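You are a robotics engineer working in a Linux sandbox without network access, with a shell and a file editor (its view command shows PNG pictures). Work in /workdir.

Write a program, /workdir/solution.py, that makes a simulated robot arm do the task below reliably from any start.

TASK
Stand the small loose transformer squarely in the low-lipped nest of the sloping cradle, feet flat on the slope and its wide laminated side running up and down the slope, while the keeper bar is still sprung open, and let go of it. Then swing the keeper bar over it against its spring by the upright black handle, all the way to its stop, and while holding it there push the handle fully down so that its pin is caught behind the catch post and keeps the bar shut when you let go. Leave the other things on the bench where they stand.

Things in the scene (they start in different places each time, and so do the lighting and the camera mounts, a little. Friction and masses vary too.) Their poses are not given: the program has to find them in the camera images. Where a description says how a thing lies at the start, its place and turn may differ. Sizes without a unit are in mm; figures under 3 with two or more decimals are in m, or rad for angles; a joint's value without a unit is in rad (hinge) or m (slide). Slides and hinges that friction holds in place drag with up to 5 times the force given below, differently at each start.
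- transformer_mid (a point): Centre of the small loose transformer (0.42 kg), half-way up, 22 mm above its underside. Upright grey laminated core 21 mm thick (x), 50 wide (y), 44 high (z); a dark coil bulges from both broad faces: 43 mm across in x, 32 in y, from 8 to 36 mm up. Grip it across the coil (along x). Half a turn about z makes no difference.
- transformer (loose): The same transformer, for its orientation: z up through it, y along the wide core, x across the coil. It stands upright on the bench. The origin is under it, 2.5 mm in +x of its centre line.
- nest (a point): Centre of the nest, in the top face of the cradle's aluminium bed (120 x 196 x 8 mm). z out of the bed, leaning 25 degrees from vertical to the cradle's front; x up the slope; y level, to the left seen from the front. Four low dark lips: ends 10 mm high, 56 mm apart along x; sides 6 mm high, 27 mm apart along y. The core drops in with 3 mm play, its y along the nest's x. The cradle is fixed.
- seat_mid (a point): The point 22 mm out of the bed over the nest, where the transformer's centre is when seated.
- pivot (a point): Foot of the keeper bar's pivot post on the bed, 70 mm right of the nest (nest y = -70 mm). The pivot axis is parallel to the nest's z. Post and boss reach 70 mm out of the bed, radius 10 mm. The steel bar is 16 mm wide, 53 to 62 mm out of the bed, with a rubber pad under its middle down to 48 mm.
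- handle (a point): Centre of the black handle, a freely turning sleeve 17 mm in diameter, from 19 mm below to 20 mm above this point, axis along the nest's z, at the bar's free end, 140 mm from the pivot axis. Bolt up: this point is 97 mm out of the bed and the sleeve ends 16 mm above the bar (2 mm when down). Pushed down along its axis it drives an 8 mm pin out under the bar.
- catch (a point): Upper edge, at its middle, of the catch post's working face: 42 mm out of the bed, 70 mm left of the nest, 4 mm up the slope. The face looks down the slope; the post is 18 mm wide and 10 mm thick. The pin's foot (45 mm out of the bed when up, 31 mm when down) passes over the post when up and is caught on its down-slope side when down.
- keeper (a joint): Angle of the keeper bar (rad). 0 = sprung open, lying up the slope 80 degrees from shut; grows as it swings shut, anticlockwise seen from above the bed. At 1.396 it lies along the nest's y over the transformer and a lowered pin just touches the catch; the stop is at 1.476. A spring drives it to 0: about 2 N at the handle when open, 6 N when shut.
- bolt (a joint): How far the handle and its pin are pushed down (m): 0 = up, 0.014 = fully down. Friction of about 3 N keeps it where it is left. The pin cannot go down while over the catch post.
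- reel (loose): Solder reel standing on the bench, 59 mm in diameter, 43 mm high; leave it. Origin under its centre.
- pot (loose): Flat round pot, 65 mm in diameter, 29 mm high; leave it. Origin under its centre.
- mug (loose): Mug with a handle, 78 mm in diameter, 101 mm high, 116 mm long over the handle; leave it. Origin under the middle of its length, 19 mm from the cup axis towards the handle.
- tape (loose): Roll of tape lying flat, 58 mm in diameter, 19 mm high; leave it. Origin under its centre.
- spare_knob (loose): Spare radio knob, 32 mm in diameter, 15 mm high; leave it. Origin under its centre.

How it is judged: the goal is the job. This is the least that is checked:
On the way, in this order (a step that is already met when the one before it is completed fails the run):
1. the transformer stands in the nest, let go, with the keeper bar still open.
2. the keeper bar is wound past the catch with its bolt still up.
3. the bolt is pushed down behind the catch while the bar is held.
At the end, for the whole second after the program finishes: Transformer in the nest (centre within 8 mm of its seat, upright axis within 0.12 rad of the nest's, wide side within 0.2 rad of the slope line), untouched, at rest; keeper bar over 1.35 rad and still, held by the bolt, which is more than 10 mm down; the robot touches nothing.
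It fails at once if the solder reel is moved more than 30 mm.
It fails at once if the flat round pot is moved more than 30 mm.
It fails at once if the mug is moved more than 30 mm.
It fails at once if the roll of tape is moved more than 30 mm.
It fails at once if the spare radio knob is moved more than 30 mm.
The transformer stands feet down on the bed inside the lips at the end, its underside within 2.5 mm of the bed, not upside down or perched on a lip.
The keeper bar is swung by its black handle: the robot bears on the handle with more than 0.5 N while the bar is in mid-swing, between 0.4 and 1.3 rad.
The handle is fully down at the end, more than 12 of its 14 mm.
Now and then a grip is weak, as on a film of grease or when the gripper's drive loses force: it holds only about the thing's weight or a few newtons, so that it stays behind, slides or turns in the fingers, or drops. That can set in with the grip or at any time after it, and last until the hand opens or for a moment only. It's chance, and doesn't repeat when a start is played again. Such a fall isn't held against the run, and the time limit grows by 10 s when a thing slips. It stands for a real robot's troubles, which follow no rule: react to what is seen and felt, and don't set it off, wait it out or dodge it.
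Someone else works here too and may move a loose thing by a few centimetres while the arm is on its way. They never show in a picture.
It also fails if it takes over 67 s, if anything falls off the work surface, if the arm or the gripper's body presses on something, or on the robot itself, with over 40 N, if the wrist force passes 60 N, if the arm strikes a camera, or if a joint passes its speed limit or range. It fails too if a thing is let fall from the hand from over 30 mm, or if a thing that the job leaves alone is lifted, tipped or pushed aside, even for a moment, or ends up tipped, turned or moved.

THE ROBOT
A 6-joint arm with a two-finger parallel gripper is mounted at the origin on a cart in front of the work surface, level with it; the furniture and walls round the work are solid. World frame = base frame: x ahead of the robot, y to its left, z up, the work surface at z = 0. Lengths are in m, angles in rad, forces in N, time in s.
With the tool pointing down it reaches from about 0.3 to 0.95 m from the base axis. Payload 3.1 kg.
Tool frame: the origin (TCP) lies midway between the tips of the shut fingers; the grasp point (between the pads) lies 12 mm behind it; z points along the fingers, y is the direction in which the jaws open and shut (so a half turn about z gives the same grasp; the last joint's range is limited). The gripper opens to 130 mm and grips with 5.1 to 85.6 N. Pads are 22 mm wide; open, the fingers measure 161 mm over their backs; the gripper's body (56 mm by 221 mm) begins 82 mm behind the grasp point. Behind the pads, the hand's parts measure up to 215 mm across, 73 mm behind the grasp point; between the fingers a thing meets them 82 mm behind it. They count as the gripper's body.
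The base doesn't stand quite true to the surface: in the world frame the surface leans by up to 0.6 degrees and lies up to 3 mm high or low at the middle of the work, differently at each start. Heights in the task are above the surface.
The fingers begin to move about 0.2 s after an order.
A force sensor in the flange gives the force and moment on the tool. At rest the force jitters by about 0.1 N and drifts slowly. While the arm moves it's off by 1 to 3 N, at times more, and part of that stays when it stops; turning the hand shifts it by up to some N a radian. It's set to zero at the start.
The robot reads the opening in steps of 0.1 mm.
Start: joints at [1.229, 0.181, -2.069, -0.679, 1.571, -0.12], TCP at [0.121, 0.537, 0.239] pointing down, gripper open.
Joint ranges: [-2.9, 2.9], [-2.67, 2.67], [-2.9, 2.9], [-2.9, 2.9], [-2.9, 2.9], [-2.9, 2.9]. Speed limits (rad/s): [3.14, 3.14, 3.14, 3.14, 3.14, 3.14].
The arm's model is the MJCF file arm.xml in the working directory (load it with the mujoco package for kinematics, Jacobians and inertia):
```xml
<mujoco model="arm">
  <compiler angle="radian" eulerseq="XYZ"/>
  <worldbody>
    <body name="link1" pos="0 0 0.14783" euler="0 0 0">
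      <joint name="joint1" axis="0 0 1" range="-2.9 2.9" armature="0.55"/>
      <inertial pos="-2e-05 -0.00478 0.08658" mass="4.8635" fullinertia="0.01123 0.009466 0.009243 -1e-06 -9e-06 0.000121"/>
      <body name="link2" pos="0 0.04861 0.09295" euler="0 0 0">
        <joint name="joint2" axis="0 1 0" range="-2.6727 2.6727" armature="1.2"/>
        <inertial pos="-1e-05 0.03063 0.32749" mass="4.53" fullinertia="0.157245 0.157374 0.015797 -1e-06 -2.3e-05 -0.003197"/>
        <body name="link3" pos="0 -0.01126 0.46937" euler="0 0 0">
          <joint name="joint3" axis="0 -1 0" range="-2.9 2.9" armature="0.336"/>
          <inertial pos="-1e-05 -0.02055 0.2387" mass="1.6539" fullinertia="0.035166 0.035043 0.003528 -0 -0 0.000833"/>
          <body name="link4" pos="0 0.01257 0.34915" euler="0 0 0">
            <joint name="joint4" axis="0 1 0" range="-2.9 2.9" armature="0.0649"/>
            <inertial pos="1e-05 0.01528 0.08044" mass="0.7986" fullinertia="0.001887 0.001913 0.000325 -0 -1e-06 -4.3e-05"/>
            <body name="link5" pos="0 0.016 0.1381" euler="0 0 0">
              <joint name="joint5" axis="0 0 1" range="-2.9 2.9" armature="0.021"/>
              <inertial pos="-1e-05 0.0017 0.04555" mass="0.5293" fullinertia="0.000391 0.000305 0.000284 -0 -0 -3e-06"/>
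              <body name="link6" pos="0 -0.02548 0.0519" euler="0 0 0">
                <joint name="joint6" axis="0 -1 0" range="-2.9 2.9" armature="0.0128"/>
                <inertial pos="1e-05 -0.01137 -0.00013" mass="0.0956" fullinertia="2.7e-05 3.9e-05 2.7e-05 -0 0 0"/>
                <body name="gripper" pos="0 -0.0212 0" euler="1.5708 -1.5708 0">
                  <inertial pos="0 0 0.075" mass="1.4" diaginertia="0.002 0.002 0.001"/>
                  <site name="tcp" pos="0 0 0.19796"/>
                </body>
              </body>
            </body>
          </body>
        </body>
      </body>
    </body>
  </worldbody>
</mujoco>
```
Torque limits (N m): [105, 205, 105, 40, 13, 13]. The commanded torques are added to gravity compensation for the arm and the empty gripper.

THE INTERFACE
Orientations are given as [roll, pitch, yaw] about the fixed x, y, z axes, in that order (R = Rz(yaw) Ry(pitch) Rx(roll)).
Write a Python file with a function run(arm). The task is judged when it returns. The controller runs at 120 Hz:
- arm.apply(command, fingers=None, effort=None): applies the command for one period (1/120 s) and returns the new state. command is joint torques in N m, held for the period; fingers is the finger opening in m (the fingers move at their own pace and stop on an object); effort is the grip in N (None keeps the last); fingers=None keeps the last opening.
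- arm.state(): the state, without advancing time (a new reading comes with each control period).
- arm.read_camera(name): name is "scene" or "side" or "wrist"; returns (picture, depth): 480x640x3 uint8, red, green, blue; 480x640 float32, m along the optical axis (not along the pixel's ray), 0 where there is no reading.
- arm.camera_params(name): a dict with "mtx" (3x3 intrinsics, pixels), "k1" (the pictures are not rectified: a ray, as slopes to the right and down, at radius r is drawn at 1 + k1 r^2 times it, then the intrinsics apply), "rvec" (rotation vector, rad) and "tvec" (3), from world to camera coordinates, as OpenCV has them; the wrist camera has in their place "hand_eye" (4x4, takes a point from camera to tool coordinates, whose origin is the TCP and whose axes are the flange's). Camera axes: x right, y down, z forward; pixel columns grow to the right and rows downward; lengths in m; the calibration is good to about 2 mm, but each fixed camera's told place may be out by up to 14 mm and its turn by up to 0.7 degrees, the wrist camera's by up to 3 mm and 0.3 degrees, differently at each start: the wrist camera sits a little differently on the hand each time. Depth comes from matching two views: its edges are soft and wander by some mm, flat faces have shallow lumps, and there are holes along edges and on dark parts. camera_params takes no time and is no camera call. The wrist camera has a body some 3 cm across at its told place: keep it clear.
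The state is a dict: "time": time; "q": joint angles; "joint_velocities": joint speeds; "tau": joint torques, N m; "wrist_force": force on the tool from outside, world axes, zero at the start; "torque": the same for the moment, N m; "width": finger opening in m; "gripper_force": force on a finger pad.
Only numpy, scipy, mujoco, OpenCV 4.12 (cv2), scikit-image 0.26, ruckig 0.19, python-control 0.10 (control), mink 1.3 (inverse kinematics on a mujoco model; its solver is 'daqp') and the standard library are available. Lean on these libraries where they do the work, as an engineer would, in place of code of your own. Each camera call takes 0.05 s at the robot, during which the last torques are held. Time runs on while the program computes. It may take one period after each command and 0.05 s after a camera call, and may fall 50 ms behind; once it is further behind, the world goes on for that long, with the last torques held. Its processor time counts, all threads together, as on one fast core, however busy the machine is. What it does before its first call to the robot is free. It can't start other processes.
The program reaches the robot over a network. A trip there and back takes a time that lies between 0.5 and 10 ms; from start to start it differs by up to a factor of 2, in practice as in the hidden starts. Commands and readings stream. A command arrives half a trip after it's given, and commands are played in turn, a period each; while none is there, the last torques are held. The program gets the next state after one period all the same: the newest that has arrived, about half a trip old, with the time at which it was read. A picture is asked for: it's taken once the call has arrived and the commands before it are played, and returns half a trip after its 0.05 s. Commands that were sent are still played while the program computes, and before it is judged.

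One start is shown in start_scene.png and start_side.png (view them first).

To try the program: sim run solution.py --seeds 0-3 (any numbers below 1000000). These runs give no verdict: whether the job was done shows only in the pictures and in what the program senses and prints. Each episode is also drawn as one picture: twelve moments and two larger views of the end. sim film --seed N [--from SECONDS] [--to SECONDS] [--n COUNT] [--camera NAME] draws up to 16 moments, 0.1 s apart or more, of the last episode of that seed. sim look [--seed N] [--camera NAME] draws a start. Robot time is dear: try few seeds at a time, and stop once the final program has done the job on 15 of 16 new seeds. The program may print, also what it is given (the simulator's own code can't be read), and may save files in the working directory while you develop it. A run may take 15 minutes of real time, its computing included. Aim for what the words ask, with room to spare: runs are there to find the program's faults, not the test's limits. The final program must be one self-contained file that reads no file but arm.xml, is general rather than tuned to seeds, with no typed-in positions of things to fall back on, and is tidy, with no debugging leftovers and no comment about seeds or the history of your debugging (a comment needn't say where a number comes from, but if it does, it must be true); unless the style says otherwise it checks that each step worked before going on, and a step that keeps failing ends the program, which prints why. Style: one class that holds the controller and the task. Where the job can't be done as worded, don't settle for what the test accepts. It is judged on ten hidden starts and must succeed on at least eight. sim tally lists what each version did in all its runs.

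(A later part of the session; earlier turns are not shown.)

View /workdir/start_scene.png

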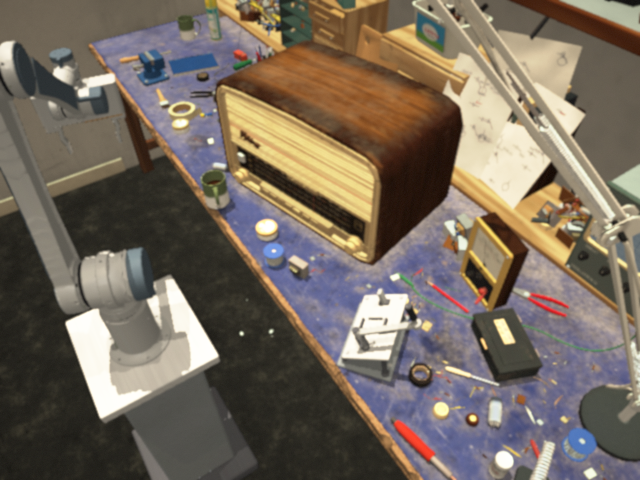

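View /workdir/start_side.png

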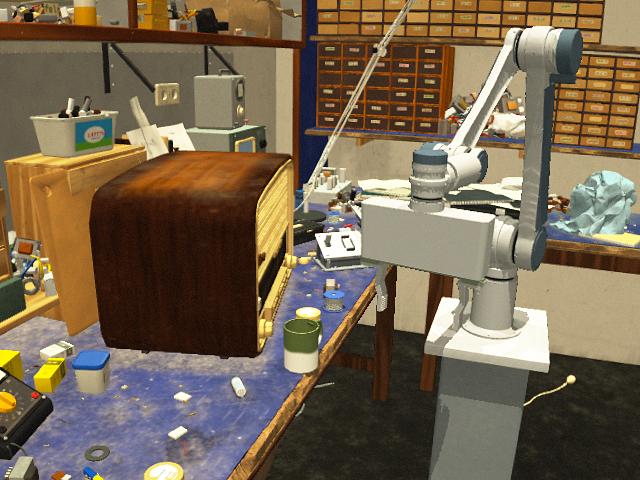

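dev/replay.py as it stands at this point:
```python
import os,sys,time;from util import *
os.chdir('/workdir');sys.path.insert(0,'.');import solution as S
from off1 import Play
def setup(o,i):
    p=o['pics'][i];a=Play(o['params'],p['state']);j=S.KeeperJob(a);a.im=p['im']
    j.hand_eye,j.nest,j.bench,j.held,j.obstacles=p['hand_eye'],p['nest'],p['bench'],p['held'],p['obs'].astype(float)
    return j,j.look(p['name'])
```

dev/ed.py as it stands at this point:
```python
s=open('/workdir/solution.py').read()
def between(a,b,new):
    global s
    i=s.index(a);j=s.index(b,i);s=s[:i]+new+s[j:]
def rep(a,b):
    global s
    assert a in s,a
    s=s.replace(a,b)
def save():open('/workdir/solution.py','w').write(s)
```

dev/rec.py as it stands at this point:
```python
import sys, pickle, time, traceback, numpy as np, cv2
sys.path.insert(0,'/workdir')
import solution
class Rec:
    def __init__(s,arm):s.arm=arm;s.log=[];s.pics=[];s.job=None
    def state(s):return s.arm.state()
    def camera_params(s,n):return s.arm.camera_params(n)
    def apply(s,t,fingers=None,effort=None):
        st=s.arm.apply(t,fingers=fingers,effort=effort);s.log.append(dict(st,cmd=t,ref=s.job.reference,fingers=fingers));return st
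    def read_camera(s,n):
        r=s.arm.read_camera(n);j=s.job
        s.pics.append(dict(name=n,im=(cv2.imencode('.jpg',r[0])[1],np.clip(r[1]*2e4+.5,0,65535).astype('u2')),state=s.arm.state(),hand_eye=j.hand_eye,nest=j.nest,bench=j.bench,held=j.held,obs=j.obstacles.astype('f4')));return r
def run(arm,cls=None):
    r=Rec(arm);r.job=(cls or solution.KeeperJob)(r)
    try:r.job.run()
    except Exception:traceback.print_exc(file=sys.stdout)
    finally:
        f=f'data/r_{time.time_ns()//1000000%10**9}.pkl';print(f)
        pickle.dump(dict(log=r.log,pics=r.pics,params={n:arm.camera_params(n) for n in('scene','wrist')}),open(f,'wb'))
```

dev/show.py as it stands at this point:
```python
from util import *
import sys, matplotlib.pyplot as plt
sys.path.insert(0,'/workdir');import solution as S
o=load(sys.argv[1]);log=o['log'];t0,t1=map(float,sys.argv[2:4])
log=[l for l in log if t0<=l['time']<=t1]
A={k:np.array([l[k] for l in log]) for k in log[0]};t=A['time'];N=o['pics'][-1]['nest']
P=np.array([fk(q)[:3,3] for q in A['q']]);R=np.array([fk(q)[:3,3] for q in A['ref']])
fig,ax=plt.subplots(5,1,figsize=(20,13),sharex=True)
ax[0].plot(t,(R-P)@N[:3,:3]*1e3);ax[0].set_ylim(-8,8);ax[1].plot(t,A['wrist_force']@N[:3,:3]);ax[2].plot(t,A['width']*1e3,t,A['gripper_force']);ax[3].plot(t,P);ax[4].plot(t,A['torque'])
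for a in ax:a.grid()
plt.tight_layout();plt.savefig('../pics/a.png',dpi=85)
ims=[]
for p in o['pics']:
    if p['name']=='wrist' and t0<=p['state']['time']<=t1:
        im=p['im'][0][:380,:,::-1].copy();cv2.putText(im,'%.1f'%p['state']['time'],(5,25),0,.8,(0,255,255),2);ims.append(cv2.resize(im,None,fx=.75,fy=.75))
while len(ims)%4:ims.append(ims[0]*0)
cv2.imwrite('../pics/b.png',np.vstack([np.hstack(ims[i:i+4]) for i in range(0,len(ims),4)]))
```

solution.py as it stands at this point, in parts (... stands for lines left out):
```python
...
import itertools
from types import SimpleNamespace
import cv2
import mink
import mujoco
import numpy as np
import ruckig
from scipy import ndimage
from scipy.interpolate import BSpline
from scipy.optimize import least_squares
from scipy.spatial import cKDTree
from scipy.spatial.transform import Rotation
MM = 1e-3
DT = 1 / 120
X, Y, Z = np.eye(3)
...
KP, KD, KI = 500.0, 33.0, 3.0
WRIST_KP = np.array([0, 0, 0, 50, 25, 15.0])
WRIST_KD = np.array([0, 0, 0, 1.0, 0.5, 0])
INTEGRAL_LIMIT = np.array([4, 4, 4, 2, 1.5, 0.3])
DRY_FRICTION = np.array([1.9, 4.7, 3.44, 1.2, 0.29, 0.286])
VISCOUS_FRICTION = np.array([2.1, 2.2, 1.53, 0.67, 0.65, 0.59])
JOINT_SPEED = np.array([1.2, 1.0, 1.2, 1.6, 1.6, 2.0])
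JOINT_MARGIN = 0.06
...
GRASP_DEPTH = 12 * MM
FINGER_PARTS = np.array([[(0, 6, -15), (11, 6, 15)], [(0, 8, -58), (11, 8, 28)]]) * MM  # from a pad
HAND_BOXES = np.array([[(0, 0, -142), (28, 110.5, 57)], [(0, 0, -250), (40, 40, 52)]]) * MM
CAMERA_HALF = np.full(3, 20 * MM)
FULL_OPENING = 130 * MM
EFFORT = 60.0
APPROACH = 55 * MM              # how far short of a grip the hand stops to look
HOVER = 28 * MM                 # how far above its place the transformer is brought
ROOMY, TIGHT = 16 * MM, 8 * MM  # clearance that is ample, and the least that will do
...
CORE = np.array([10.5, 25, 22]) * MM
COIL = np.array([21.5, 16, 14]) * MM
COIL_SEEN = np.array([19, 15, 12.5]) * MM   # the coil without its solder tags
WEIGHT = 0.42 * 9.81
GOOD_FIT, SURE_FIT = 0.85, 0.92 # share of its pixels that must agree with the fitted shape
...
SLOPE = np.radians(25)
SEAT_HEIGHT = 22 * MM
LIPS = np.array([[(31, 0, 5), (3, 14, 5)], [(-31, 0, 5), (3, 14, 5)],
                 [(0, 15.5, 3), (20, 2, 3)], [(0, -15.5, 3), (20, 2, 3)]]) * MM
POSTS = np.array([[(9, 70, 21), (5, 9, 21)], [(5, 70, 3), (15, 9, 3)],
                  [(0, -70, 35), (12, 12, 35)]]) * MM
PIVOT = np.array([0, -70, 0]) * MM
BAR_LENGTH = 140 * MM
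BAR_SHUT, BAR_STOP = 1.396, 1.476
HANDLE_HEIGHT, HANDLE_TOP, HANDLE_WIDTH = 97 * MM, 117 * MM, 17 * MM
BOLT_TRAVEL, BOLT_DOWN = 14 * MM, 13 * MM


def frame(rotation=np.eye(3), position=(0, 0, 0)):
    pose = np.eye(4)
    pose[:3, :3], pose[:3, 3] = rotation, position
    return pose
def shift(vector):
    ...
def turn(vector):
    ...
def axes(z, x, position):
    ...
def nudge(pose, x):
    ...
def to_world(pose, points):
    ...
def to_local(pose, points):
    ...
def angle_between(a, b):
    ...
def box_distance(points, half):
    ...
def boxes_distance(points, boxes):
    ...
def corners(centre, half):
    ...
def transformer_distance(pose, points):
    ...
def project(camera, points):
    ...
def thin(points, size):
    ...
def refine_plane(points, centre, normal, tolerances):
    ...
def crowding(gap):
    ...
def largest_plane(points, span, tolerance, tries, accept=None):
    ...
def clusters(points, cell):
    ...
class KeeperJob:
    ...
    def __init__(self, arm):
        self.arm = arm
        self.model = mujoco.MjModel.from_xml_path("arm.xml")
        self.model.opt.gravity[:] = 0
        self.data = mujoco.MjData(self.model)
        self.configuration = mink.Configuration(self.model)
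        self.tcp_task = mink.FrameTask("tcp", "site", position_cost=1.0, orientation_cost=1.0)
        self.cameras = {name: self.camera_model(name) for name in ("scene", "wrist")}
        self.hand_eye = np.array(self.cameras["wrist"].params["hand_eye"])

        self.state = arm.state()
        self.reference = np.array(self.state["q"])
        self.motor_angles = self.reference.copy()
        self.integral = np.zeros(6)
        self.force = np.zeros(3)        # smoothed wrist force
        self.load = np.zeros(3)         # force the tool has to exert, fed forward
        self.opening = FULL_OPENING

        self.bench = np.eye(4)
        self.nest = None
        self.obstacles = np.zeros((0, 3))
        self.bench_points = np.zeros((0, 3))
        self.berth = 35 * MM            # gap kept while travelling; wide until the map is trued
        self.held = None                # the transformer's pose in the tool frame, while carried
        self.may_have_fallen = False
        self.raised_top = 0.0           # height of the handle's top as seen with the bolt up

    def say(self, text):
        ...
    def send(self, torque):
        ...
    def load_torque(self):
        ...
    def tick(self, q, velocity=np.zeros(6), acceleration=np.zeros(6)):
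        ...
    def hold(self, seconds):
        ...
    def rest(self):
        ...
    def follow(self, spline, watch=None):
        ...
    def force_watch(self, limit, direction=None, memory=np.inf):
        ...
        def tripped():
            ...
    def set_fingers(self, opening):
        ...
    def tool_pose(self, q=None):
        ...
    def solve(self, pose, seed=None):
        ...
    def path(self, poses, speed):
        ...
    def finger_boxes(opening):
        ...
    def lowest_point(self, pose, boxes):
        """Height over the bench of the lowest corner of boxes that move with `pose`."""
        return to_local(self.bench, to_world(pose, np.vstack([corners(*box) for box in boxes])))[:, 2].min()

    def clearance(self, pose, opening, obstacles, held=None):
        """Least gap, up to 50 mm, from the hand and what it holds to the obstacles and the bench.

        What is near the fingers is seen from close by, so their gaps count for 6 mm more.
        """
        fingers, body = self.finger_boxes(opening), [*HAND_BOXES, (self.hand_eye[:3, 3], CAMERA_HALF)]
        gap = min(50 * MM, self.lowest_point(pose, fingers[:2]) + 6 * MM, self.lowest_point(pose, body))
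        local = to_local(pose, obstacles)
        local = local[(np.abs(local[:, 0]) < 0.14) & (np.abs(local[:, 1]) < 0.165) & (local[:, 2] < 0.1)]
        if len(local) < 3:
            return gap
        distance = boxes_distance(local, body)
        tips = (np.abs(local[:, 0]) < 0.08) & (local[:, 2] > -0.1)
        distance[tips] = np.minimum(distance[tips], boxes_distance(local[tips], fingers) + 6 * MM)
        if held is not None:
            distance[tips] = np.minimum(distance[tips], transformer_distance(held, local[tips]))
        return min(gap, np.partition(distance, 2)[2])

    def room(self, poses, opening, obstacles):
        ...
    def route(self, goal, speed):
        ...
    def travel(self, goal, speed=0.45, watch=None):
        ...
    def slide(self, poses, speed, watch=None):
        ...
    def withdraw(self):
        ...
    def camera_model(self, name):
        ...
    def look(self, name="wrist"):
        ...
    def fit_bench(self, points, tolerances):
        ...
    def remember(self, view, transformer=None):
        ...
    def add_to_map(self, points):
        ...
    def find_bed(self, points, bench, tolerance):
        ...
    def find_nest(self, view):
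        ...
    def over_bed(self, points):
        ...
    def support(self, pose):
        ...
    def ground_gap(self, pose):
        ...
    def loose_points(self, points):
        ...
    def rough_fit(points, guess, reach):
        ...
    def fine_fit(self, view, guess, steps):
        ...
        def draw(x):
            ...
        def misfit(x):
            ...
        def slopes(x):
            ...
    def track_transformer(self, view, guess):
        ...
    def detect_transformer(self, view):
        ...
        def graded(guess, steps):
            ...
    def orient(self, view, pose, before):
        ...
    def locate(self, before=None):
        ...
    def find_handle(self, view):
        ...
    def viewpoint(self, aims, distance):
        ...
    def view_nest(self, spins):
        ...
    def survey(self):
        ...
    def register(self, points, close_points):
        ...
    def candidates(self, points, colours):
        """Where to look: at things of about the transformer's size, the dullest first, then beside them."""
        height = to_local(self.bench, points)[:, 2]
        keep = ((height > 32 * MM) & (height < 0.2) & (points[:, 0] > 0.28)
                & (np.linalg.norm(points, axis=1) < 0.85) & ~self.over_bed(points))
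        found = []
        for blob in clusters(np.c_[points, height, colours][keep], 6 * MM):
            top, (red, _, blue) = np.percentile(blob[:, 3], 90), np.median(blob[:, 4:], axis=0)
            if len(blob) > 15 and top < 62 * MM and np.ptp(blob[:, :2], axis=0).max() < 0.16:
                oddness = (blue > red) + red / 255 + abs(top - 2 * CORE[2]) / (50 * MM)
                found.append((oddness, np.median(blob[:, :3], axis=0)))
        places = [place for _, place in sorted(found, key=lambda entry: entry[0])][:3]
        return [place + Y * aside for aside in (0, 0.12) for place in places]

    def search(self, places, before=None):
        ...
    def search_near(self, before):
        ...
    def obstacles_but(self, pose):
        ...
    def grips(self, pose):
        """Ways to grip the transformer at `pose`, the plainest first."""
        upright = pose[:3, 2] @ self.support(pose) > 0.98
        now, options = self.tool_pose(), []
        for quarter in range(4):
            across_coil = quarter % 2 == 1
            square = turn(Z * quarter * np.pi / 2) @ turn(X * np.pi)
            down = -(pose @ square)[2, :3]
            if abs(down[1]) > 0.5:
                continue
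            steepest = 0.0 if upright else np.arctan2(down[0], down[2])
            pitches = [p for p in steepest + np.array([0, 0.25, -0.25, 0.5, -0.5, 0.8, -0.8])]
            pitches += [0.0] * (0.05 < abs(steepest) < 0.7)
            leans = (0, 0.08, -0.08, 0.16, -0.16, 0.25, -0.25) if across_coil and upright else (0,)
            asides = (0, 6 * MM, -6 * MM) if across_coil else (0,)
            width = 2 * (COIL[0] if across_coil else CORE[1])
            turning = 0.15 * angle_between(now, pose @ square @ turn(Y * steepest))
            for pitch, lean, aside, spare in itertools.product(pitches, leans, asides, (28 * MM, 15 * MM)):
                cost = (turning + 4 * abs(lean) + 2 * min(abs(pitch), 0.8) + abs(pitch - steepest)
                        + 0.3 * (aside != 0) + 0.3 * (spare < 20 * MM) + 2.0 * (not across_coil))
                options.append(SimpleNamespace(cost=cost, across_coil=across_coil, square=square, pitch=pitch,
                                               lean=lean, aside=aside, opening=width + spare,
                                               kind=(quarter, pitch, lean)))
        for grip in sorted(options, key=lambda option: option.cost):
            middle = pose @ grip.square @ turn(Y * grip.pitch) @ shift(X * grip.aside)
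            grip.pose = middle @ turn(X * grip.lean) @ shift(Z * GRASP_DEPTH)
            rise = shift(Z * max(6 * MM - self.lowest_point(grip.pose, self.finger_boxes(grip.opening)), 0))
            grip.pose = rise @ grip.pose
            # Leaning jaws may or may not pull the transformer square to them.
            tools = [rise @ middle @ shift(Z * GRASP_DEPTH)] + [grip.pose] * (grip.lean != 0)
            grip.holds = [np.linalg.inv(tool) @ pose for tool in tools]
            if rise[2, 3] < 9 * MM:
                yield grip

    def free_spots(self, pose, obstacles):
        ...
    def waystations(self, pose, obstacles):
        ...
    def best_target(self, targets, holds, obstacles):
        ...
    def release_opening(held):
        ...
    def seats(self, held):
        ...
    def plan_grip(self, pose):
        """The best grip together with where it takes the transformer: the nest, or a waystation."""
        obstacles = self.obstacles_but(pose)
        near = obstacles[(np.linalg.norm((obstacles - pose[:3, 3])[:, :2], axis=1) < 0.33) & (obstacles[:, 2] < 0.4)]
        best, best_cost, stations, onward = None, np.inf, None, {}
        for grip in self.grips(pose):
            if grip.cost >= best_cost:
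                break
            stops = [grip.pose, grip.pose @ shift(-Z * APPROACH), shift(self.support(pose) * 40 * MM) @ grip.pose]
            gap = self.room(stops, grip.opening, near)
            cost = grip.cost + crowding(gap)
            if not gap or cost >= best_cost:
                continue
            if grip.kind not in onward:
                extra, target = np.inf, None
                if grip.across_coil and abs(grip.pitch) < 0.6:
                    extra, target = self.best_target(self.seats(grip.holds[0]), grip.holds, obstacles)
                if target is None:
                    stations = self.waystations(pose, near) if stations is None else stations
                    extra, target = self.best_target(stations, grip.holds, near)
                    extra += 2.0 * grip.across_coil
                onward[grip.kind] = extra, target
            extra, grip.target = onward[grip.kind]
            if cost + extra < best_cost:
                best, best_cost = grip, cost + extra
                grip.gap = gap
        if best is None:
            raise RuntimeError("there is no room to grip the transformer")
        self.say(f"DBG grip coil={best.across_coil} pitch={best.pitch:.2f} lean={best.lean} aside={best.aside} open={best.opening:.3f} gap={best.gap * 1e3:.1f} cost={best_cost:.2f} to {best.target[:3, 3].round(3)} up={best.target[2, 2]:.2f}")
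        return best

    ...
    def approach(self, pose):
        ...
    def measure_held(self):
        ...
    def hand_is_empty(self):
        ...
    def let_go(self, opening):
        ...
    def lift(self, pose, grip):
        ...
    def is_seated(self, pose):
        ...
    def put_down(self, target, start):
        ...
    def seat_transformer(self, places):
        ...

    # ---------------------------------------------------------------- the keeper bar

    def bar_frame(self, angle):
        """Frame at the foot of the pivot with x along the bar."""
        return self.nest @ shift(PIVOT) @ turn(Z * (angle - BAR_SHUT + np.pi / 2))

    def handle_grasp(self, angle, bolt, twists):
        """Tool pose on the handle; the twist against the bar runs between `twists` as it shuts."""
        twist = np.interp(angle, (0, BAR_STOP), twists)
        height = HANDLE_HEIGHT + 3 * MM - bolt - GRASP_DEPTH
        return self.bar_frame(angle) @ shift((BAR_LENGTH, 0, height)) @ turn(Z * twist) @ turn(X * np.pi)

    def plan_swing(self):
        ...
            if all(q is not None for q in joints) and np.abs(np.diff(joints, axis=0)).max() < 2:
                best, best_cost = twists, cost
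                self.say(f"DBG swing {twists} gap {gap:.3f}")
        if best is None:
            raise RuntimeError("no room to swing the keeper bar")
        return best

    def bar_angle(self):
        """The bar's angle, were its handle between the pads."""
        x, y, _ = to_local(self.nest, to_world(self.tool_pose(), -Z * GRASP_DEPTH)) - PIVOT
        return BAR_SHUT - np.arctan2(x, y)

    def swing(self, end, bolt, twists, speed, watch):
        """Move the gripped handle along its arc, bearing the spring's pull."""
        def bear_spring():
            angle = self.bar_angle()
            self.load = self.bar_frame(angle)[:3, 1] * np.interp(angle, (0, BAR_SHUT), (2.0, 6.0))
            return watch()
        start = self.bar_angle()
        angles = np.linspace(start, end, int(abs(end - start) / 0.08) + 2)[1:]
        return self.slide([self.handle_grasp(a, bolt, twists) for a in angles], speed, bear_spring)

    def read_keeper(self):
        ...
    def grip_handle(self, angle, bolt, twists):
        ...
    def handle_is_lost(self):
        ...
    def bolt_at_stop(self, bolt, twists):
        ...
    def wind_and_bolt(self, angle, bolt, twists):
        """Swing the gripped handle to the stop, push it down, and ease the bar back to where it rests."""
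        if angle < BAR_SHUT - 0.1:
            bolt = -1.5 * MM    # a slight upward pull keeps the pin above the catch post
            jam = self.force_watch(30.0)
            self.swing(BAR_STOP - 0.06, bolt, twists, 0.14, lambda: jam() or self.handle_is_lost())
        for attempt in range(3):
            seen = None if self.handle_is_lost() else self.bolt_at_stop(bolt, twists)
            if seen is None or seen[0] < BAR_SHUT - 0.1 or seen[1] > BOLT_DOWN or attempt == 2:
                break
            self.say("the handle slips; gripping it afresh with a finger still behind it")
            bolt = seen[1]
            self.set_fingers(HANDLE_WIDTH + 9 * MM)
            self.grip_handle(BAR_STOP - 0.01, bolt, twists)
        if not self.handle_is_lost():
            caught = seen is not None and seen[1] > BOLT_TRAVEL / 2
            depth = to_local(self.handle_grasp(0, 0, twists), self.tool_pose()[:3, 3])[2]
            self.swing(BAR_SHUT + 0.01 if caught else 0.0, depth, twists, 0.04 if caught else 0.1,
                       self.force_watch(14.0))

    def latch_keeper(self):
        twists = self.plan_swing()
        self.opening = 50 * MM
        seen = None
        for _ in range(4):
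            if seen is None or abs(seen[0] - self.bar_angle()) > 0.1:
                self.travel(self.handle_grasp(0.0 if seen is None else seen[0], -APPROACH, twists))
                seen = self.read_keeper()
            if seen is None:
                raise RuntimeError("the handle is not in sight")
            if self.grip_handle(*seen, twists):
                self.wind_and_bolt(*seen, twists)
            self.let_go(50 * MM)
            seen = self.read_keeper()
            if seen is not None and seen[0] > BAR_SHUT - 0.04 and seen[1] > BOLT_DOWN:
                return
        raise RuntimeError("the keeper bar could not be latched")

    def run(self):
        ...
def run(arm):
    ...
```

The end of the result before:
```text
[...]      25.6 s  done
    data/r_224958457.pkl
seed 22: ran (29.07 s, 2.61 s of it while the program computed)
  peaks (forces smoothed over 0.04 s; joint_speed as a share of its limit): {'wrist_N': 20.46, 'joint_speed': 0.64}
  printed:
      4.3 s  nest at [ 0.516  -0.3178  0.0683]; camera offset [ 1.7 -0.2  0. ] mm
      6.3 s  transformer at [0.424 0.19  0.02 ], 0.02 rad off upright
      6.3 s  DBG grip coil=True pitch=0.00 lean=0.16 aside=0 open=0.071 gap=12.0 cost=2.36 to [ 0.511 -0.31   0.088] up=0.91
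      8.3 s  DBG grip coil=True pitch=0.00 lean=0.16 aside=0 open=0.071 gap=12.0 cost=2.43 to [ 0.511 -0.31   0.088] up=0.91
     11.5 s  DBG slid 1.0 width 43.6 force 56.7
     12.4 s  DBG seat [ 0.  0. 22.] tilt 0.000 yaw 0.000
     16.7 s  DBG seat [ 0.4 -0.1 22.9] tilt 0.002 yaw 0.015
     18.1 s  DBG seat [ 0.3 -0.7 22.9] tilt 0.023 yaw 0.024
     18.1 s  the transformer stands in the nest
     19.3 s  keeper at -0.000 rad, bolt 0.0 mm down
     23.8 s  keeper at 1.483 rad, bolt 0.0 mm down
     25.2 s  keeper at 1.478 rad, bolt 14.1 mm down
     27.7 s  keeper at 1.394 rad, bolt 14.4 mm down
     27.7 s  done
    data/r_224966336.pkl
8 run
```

```bash
cd /workdir/dev; cat > v12.py <<'E'
from replay import *
import matplotlib.pyplot as plt
o=load('224896611');j,v=setup(o,len(o['pics'])-1);j.remember(v)
print([round(p['state']['time'],1) for p in o['pics']]);print(np.degrees(np.arctan2(j.nest[1,0],j.nest[0,0])))
ob=j.obstacles;L=S.to_local(j.nest,ob);ob=ob[S.box_distance(L-np.array([.05,0,.03]),np.array([.115,.1,.1]))>0]
for tw in np.r_[np.arange(-1.05,1.1,.35),np.pi+np.arange(-1.05,1.1,.35)]:
    r=[]
    for a,b in [(0,0),(.5,0),(1,0),(1.476,0),(1.476,.02),(1.396,-.04)]:
        P=j.handle_grasp(a,b,(tw,tw));q=j.solve(P);r.append('%5.1f%s'%(j.clearance(P,.05,ob)*1e3,' ' if q is not None else '*'))
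    print(round(tw,2),r)
fig,ax=plt.subplots(1,2,figsize=(20,10))
L=S.to_local(j.nest,j.obstacles);L=L[(abs(L[:,0])<.3)&(abs(L[:,1]-.1)<.25)&(L[:,2]>.03)&(L[:,2]<.42)];L=L[np.argsort(L[:,2])]
c=ax[0].scatter(-L[:,1],L[:,0],c=L[:,2],cmap='turbo',s=8);plt.colorbar(c);ax[0].set_aspect('equal');ax[0].grid()
P=j.obstacles;P=P[(abs(P[:,0]-.58)<.15)&(abs(P[:,1]+.2)<.2)];P=P[np.argsort(P[:,2])];ax[1].scatter(-P[:,1],P[:,0],c=P[:,2],s=6,cmap='turbo');ax[1].set_aspect('equal');ax[1].grid()
plt.tight_layout();plt.savefig('pics/a.png',dpi=80)
E
python show.py 224896611 0 30; python v12.py
```

View /workdir/pics/a.png

View /workdir/pics/b.png

```text
[0.1, 2.8, 4.3, 6.3, 6.3, 9.2, 9.2, 11.4, 13.5, 14.7, 15.5, 18.1, 20.0, 21.4]
-70.87978340369007
-1.05 [' 50.0 ', ' 50.0 ', ' -9.2 ', '-27.7 ', '-27.7 ', '-27.8 ']
-0.7 [' 50.0 ', ' 50.0 ', '-23.9 ', '-13.3 ', '-14.3 ', '-17.4 ']
-0.35 [' 50.0 ', ' 26.3 ', '-23.5 ', '-11.0 ', ' -5.1 ', ' -2.0 ']
-0.0 [' 50.0 ', ' 26.0 ', ' -5.7 ', ' -9.6 ', '-13.9 ', '-15.9 ']
0.35 [' 50.0 ', ' 23.2 ', ' 17.3 ', ' -9.5 ', ' -7.7 ', ' -6.8 ']
0.7 [' 50.0 ', ' 49.5 ', '  4.7 ', '-15.6 ', '-14.6 ', '-14.2 ']
1.05 [' 50.0 ', ' 50.0 ', ' -9.7 ', '-24.2 ', '-18.3 ', '-21.9 ']
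2.09 [' 50.0 ', ' 40.2 ', ' -9.2 ', '-27.7*', '-27.7*', '-27.8 ']
2.44 [' 50.0 ', ' 50.0 ', '-23.9*', '-13.3*', '-14.3*', '-17.4*']
2.79 [' 50.0 ', ' 26.3 ', '-23.5*', '  8.4 ', '  5.8 ', '  5.2 ']
3.14 [' 50.0 ', ' 26.0*', ' -5.7 ', '  6.0 ', '  4.8 ', ' 12.1 ']
3.49 [' 50.0*', ' 23.2 ', ' 17.3 ', ' -1.0 ', ' -3.0 ', '  6.1 ']
3.84 [' 50.0 ', ' 49.5 ', ' 27.2 ', '-10.1 ', ' -4.2 ', ' -2.3 ']
4.19 [' 50.0 ', ' 50.0 ', ' 29.6 ', '-24.2 ', '-18.3 ', '-21.9 ']
```

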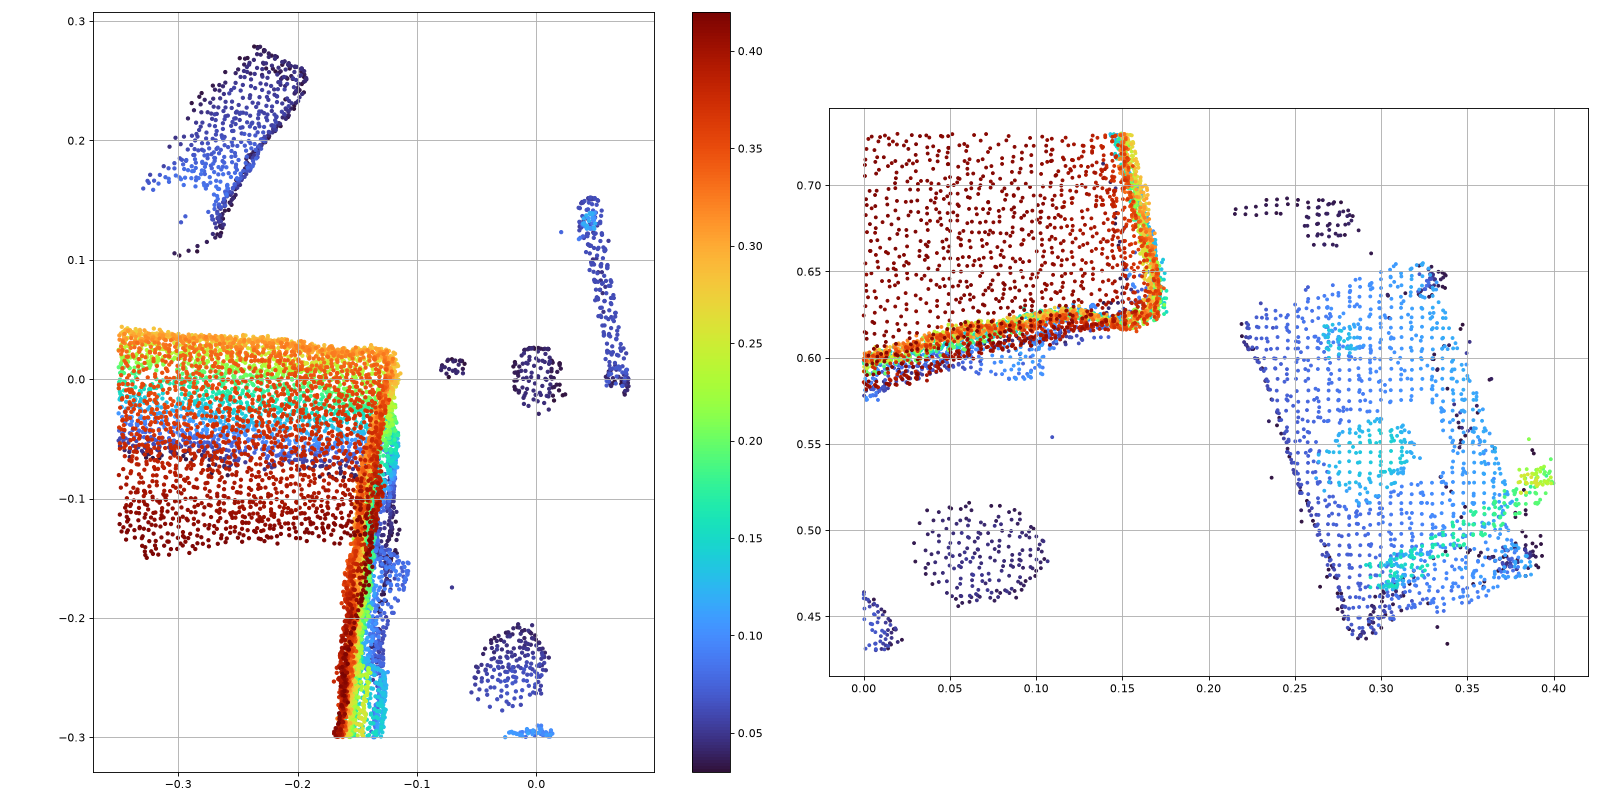

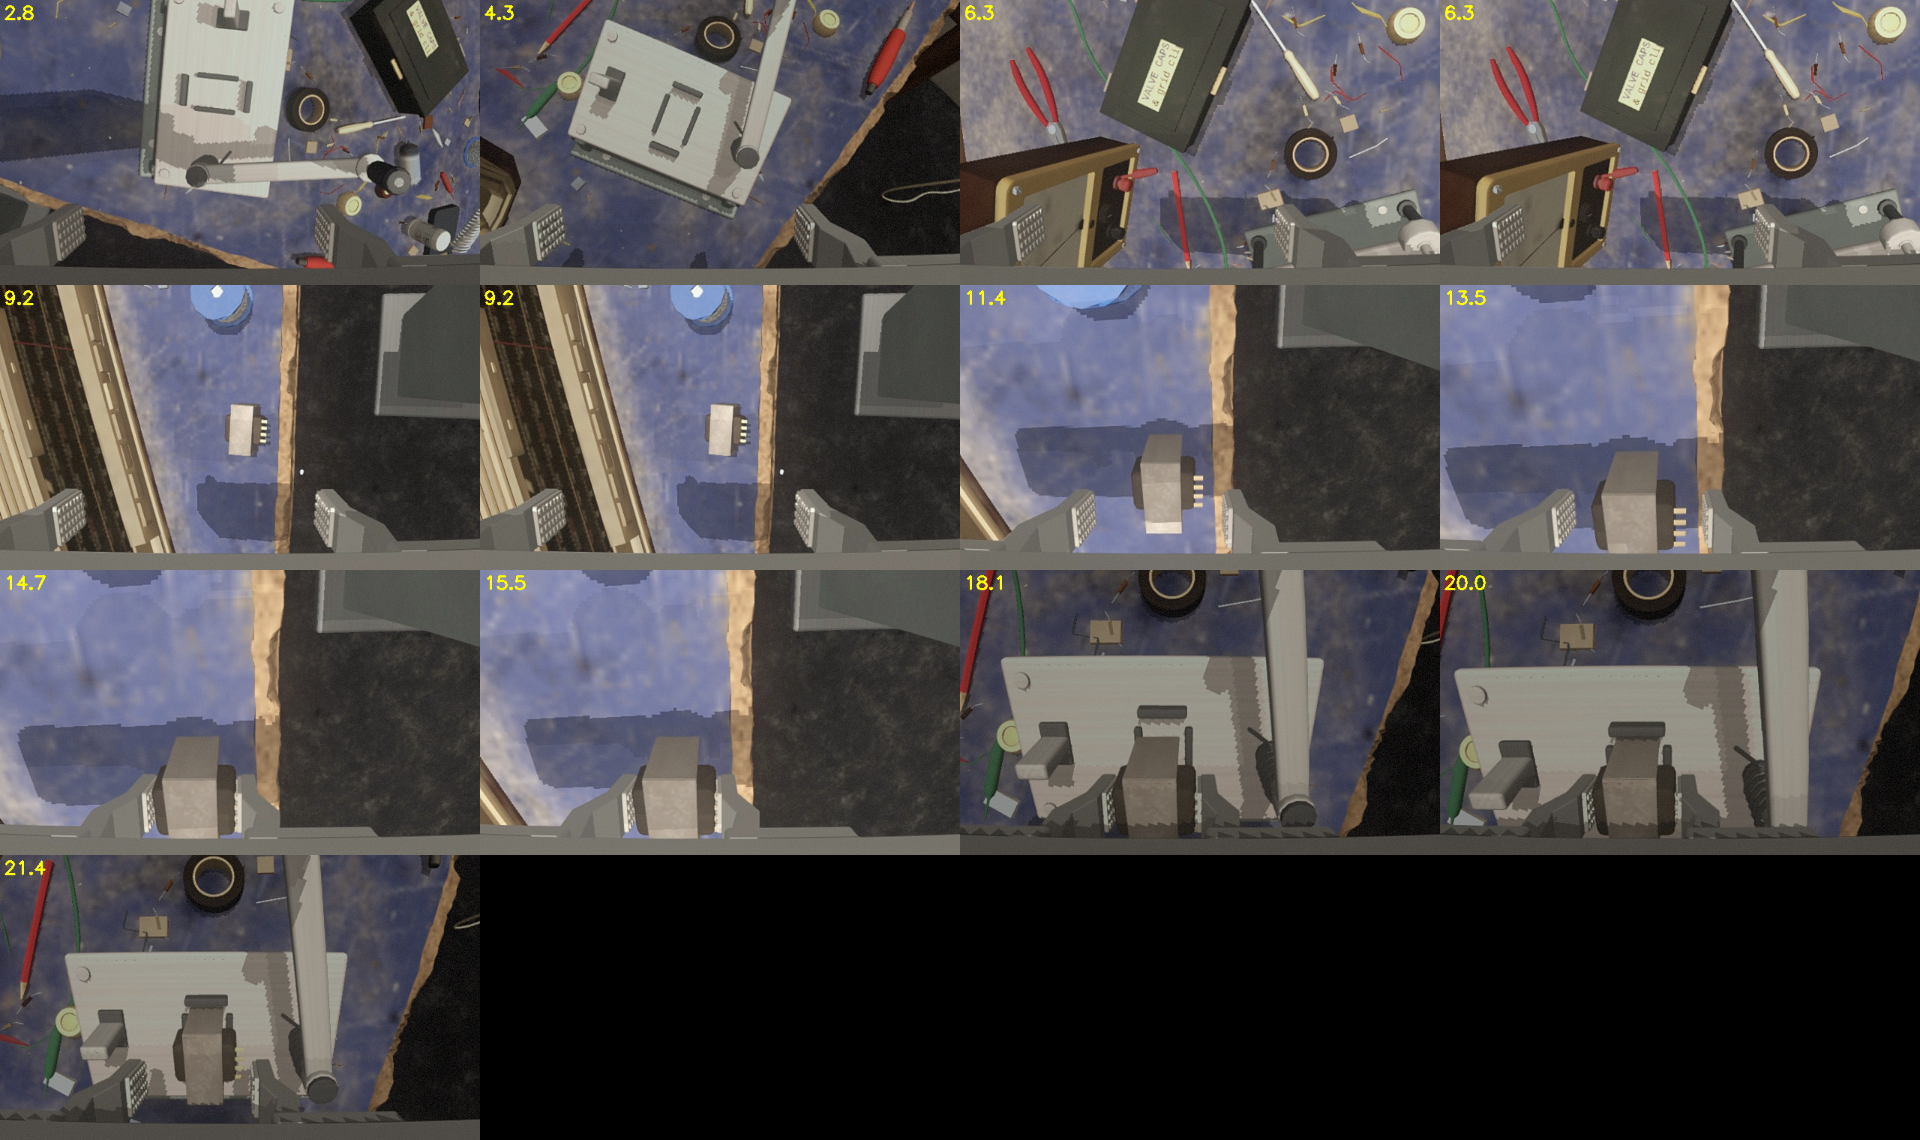

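```bash
cd /workdir/dev; python - <<'E'
from ed import *
import ed
between("    def handle_grasp(","    def bar_angle(",'''    def handle_grasp(self, angle, bolt):
        """Tool pose on the handle, in the style chosen for the swing."""
        *twists, pitch = self.swing_style
        return (self.bar_frame(angle) @ shift((BAR_LENGTH, 0, HANDLE_GRIP_HEIGHT - bolt))
                @ turn(Z * np.interp(angle, (0, BAR_STOP), twists)) @ turn(X * np.pi)
                @ turn(Y * pitch) @ shift(Z * GRASP_DEPTH))

    def plan_swing(self):
        """Choose the hand's twist against the bar, open and shut, and its pitch about the jaws.

        Best is a hand square to the bed with one finger flat behind the handle.
        """
        local = to_local(self.nest, self.obstacles) - np.array([50, 0, 30]) * MM
        gap = box_distance(local, np.array([115, 100, 100]) * MM)
        obstacles = self.obstacles[(gap > 0) & (gap < 0.3)]
        stops = [(BAR_STOP, 20 * MM), *((angle, 0) for angle in np.linspace(BAR_STOP, 0, 8)), (0, -APPROACH)]
        skews = (0, 0.35, -0.35, 0.7, -0.7)
        options = [(abs(first) + 2 * abs(last) + 4 * abs(pitch) + 0.2 * flip, (flip + first, flip + last, pitch))
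                   for flip, first, last, pitch in itertools.product((0, np.pi), skews, skews,
                                                                     (0, 0.2, -0.2, 0.35, -0.35, 0.5, -0.5))]
        best, best_cost = None, np.inf
        for cost, self.swing_style in sorted(options):
            if cost >= best_cost:
                break
            poses = [self.handle_grasp(*stop) for stop in stops]
            gap = self.room([self.handle_grasp(BAR_SHUT, 0) @ shift(-Z * APPROACH), *poses], HANDLE_OPENING, obstacles)
            cost += crowding(gap - 10 * MM)
            if gap and cost < best_cost and np.abs(np.diff([self.solve(p) for p in poses], axis=0)).max() < 2:
                best, best_cost = self.swing_style, cost
                self.say(f"DBG swing {best} gap {gap:.3f} {cost:.2f}")
        if best is None:
            raise RuntimeError("there is no room to swing the keeper bar")
        self.swing_style = best

''')
between("    def bar_angle(","    def swing(",'''    def felt_keeper(self):
        """The bar's angle and the bolt's depth, were the handle where it is meant to be in the hand."""
        x, y, z = to_local(self.nest, to_world(self.tool_pose(), -Z * GRASP_DEPTH)) - PIVOT
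        return BAR_SHUT - np.arctan2(x, y), HANDLE_GRIP_HEIGHT - z

''')
rep("self.bar_angle()","self.felt_keeper()[0]")
rep("            depth = to_local(self.handle_grasp(0, 0, twists), self.tool_pose()[:3, 3])[2]\n","            depth = self.felt_keeper()[1]\n")
rep("        twists = self.plan_swing()\n","        self.plan_swing()\n")
i=ed.s.index("    def swing(");ed.s=ed.s[:i]+ed.s[i:].replace(", twists","").replace("= 50 * MM","= HANDLE_OPENING").replace("let_go(50 * MM)","let_go(HANDLE_OPENING)")
rep("HANDLE_HEIGHT, HANDLE_TOP, HANDLE_WIDTH = 97 * MM, 117 * MM, 17 * MM\n","HANDLE_GRIP_HEIGHT, HANDLE_TOP = 100 * MM, 117 * MM\nHANDLE_WIDTH, HANDLE_OPENING = 17 * MM, 50 * MM\n")
rep("        self.raised_top = 0.0 ","        self.swing_style = None\n        self.raised_top = 0.0 ")
rep("(blue > red) + red / 255 + abs","(blue > red) + abs(red - 190) / 150 + abs")
rep("the dullest first","the greyest first")
rep("self.lowest_point(pose, fingers[:2]) + 6 * MM","3 * self.lowest_point(pose, fingers[:2])")
rep("What is near the fingers is seen from close by, so their gaps count for 6 mm more.","What is near the fingers is seen from close by, so their gaps count for more.")
rep("2.0 * (not across_coil)","2.5 * (not across_coil)");rep("2.0 * grip.across_coil","2.5 * grip.across_coil")
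save()
E
cat > v13.py <<'E'
from replay import *
for f in ['224896611','224092971','224919953','224918692','224895307']:
    o=load(f);j,v=setup(o,len(o['pics'])-1);t=time.time();j.plan_swing();print(time.time()-t)
E
python v13.py; cd ..;  F='hyp\|cand\|drawn\|scene shift\|DBG track 0.9\|DBG slid 0\.\|tags'; sim run dev/rec.py --seeds 15 | grep -v "$F"
```

```text
 21.4 s  DBG swing (0, 0, 0.35) gap 0.015 3.58
 21.4 s  DBG swing (0, 0, 0.5) gap 0.024 2.38
 21.4 s  DBG swing (3.8415926535897933, 3.141592653589793, -0.2) gap 0.030 2.13
0.19146728515625
 40.3 s  DBG swing (0, 0, 0) gap 0.011 3.07
 40.3 s  DBG swing (0, 0, 0.2) gap 0.039 0.80
0.07838821411132812
 36.0 s  DBG swing (0, 0, 0.2) gap 0.020 2.03
 36.0 s  DBG swing (3.8415926535897933, 3.141592653589793, 0) gap 0.035 1.33
0.08082365989685059
 38.0 s  DBG swing (3.8415926535897933, 3.141592653589793, 0) gap 0.016 3.42
 38.0 s  DBG swing (0, 0, 0.35) gap 0.021 2.46
 38.0 s  DBG swing (0.35, 0, 0.35) gap 0.023 2.39
 38.0 s  DBG swing (0, 0, 0.5) gap 0.031 2.00
0.1615452766418457
 24.9 s  DBG swing (0, 0, 0) gap 0.045 0.00
0.009408235549926758
seed 15: ran (29.32 s, 2.04 s of it while the program computed)
  peaks (forces smoothed over 0.04 s; joint_speed as a share of its limit): {'wrist_N': 26.91, 'joint_speed': 0.65}
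  printed:
      4.3 s  nest at [ 0.5463 -0.3026  0.0671]; camera offset [1.3 3.8 0. ] mm
      6.1 s  transformer at [0.412 0.149 0.023], 0.02 rad off upright
      6.1 s  DBG grip coil=True pitch=-0.25 lean=0 aside=0 open=0.071 gap=21.1 cost=1.29 to [ 0.543 -0.294  0.087] up=0.91
      7.7 s  DBG grip coil=True pitch=-0.25 lean=0 aside=0 open=0.071 gap=21.6 cost=1.29 to [ 0.543 -0.294  0.087] up=0.91
     11.4 s  DBG seat [-0. -0. 22.] tilt 0.000 yaw 0.000
     15.9 s  DBG seat [ 0.4 -0.1 23. ] tilt 0.003 yaw 0.002
     17.3 s  DBG seat [-0.5 -0.5 22.7] tilt 0.014 yaw 0.014
     17.3 s  the transformer stands in the nest
     17.3 s  DBG swing (0, 0, 0.35) gap 0.016 3.50
     17.3 s  DBG swing (0, 0, 0.5) gap 0.025 2.24
     17.3 s  DBG swing (3.8415926535897933, 3.141592653589793, -0.2) gap 0.031 2.13
     19.5 s  DBG handle n=691 r=136.9 h=120.6
     19.5 s  keeper at -0.002 rad, bolt 0.0 mm down
     24.0 s  DBG handle n=468 r=136.9 h=119.8
     24.0 s  keeper at 1.486 rad, bolt 0.9 mm down
     25.5 s  DBG handle n=500 r=136.6 h=106.6
     25.5 s  keeper at 1.485 rad, bolt 14.1 mm down
     27.9 s  DBG handle n=633 r=136.5 h=106.5
     27.9 s  keeper at 1.398 rad, bolt 14.2 mm down
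     27.9 s  done
    data/r_225084819.pkl
1 run
```

```bash
cd /workdir; cat > dev/fault.py <<'E'
import sys; sys.path.insert(0,'/workdir/dev'); sys.path.insert(0,'/workdir')
import rec, solution as S, numpy as np
class J(S.KeeperJob):
    carry=None;done=False;weak=0
    def put_down(s,*a):
        if s.carry is None:s.carry=s.state['time']
        return super().put_down(*a)
    def send(s,t):
        op,ef=s.opening,S.EFFORT
        if s.carry is not None and not s.done:
            dt=s.state['time']-s.carry
            if dt>.45:op=.052
            if dt>.6:s.done=True;print('INJECT drop',s.state['time'],s.tool_pose()[:3,3])
        if s.swing_style is not None and s.weak<2:
            if op==0:s.weak=1;ef=5.1
            elif s.weak==1:s.weak=2
        s.state=s.arm.apply(t,fingers=op,effort=ef);s.force+=.25*(s.state['wrist_force']-s.force)
def run(arm):rec.run(arm,J)
E
F='DBG swing\|cand\|DBG handle\|scene shift\|DBG track 0.9\|DBG slid 0\.\|22.\] tilt'; sim run dev/fault.py --seeds 5-6 | grep -v "$F"
```

```text
seed 5: ran (16.51 s, 1.72 s of it while the program computed)
  peaks (forces smoothed over 0.04 s; joint_speed as a share of its limit): {'wrist_N': 10.51, 'joint_speed': 0.65}
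  printed:
      4.5 s  nest at [ 0.4963 -0.3366  0.0651]; camera offset [-1.3 -0.4  0. ] mm
      6.3 s  DBG   hyp 0.98 0.7 [0.4361 0.1374 0.0222] [ 0.03 -0.02  1.  ]
      6.3 s  DBG   hyp 0.81 -4.9 [0.4351 0.1366 0.0194] [0.04 1.   0.01]
      6.3 s  DBG   hyp 0.74 -0.7 [0.4375 0.1361 0.0223] [-0.6  -0.02  0.8 ]
      6.3 s  DBG   hyp 0.60 3.5 [0.4356 0.1366 0.0245] [-0.99 -0.01 -0.13]
      6.3 s  DBG tags n=40 x=20.5 z=7.9 up=1.00
      6.3 s  transformer at [0.436 0.137 0.022], 0.03 rad off upright
      6.3 s  DBG grip coil=True pitch=0.00 lean=0 aside=0 open=0.071 gap=22.1 cost=0.29 to [ 0.492 -0.328  0.085] up=0.91
      7.6 s  DBG grip coil=True pitch=0.00 lean=0 aside=0 open=0.071 gap=23.2 cost=0.18 to [ 0.492 -0.328  0.085] up=0.91
    INJECT drop 11.5917 [0.44223355 0.07798529 0.09655588]
     12.1 s  the transformer has slipped out of the hand
     13.7 s  DBG track 0.07 [ -1.6  -9.2 -10. ] 0.398
     13.7 s  DBG   hyp 0.77 -1.9 [ 0.5599 -0.0559  0.0192] [-0.08 -0.03  1.  ]
     13.7 s  DBG   hyp 0.75 -9.0 [ 0.5581 -0.0578  0.0165] [-0.09  0.99  0.1 ]
     13.7 s  DBG   hyp 0.66 17.8 [ 0.6198 -0.0536  0.0366] [ 1.   -0.02  0.  ]
     13.7 s  DBG   hyp 0.63 18.5 [ 0.6227 -0.0535  0.0371] [ 1.   -0.02 -0.  ]
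     14.9 s  DBG track 0.07 [ -3.2  -9.3 -10. ] 0.432
     14.9 s  DBG   hyp 0.99 0.4 [ 0.5608 -0.0537  0.0217] [-0.69 -0.03  0.73]
     14.9 s  DBG   hyp 0.83 -3.6 [ 0.5607 -0.056   0.0198] [-0.67  0.74  0.03]
     14.9 s  DBG   hyp 0.67 -0.9 [ 0.5592 -0.0518  0.0218] [-0.68 -0.09 -0.73]
     14.9 s  DBG   hyp 0.51 -7.8 [ 0.5565 -0.053   0.0185] [-0.57 -0.81  0.12]
     14.9 s  DBG tags n=47 x=25.1 z=6.6 up=0.73
     14.9 s  transformer at [ 0.561 -0.054  0.022], 0.76 rad off upright
     14.9 s  DBG seat [-227.5  176.7   55.1] tilt 0.388 yaw -0.909
    Traceback (most recent call last):
      File "/workdir/dev/rec.py", line 15, in run
        try:r.job.run()
            ~~~~~~~~~^^
      File "/workdir/solution.py", line 1195, in run
        self.seat_transformer(self.survey())
        ~~~~~~~~~~~~~~~~~~~~~^^^^^^^^^^^^^^^
      File "/workdir/solution.py", line 1059, in seat_transformer
        pose, grip = self.approach(pose)
                     ~~~~~~~~~~~~~^^^^^^
      File "/workdir/solution.py", line 956, in approach
        grip = self.plan_grip(pose)
      File "/workdir/solution.py", line 926, in plan_grip
        for grip in self.grips(pose):
                    ~~~~~~~~~~^^^^^^
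      File "/workdir/solution.py", line 833, in grips
        pitches += [0.0] * (0.05 < abs(steepest) < 0.7)
                   ~~~~~~^~~~~~~~~~~~~~~~~~~~~~~~~~~~~~
    TypeError: can't multiply sequence by non-int of type 'numpy.bool'
    data/r_225142301.pkl
seed 6: ran (15.37 s, 1.63 s of it while the program computed)
  peaks (forces smoothed over 0.04 s; joint_speed as a share of its limit): {'wrist_N': 9.68, 'joint_speed': 0.63}
  printed:
      4.1 s  nest at [ 0.526  -0.3242  0.0739]; camera offset [1.6 0.1 0. ] mm
      6.0 s  DBG   hyp 1.00 0.7 [0.4181 0.1374 0.0283] [-0.03 -0.    1.  ]
      6.0 s  DBG   hyp 0.80 -6.0 [0.4179 0.1363 0.0256] [-0.04  1.    0.04]
      6.0 s  DBG   hyp 0.77 0.0 [0.4206 0.1375 0.0292] [-0.65 -0.01 -0.76]
      6.0 s  DBG   hyp 0.64 10.9 [0.5318 0.283  0.0462] [-0.64 -0.29  0.71]
      6.0 s  DBG tags n=122 x=-21.3 z=9.0 up=1.00
      6.0 s  transformer at [0.418 0.137 0.028], 0.03 rad off upright
      6.0 s  DBG grip coil=True pitch=0.00 lean=0.08 aside=0 open=0.071 gap=22.6 cost=1.10 to [ 0.522 -0.316  0.094] up=0.91
      7.5 s  DBG grip coil=True pitch=0.00 lean=0.08 aside=0 open=0.071 gap=22.1 cost=1.07 to [ 0.522 -0.316  0.094] up=0.91
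    INJECT drop 11.625 [0.4452951  0.02437571 0.073932  ]
     12.2 s  the transformer has slipped out of the hand
     13.7 s  DBG track 0.06 [ -3.   -9.7 -10. ] 0.454
     13.7 s  DBG   hyp 0.98 1.2 [ 0.5166 -0.057   0.0263] [-1.   -0.    0.01]
     13.7 s  DBG   hyp 0.98 1.2 [ 0.5166 -0.057   0.0263] [-1.   -0.    0.01]
     13.7 s  DBG   hyp 0.85 0.3 [ 0.5153 -0.0546  0.0259] [-1.    0.04  0.  ]
     13.7 s  DBG   hyp 0.85 0.3 [ 0.5153 -0.0547  0.0259] [-1.    0.04  0.01]
     13.7 s  DBG tags n=35 x=-21.3 z=-10.1 up=0.01
     13.7 s  transformer at [ 0.517 -0.057  0.026], 1.58 rad off upright
     13.7 s  DBG seat [-240.2  112.6   58.1] tilt 1.250 yaw 0.419
    Traceback (most recent call last):
      File "/workdir/dev/rec.py", line 15, in run
        try:r.job.run()
            ~~~~~~~~~^^
      File "/workdir/solution.py", line 1195, in run
        self.seat_transformer(self.survey())
        ~~~~~~~~~~~~~~~~~~~~~^^^^^^^^^^^^^^^
      File "/workdir/solution.py", line 1059, in seat_transformer
        pose, grip = self.approach(pose)
                     ~~~~~~~~~~~~~^^^^^^
      File "/workdir/solution.py", line 956, in approach
        grip = self.plan_grip(pose)
      File "/workdir/solution.py", line 926, in plan_grip
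        for grip in self.grips(pose):
                    ~~~~~~~~~~^^^^^^
      File "/workdir/solution.py", line 833, in grips
        pitches += [0.0] * (0.05 < abs(steepest) < 0.7)
                   ~~~~~~^~~~~~~~~~~~~~~~~~~~~~~~~~~~~~
    TypeError: can't multiply sequence by non-int of type 'numpy.bool'
    data/r_225139613.pkl
seed 5 drawn, picture: /workdir/pics/film_32_5.png
seed 6 drawn, picture: /workdir/pics/film_32_6.png
2 run
```

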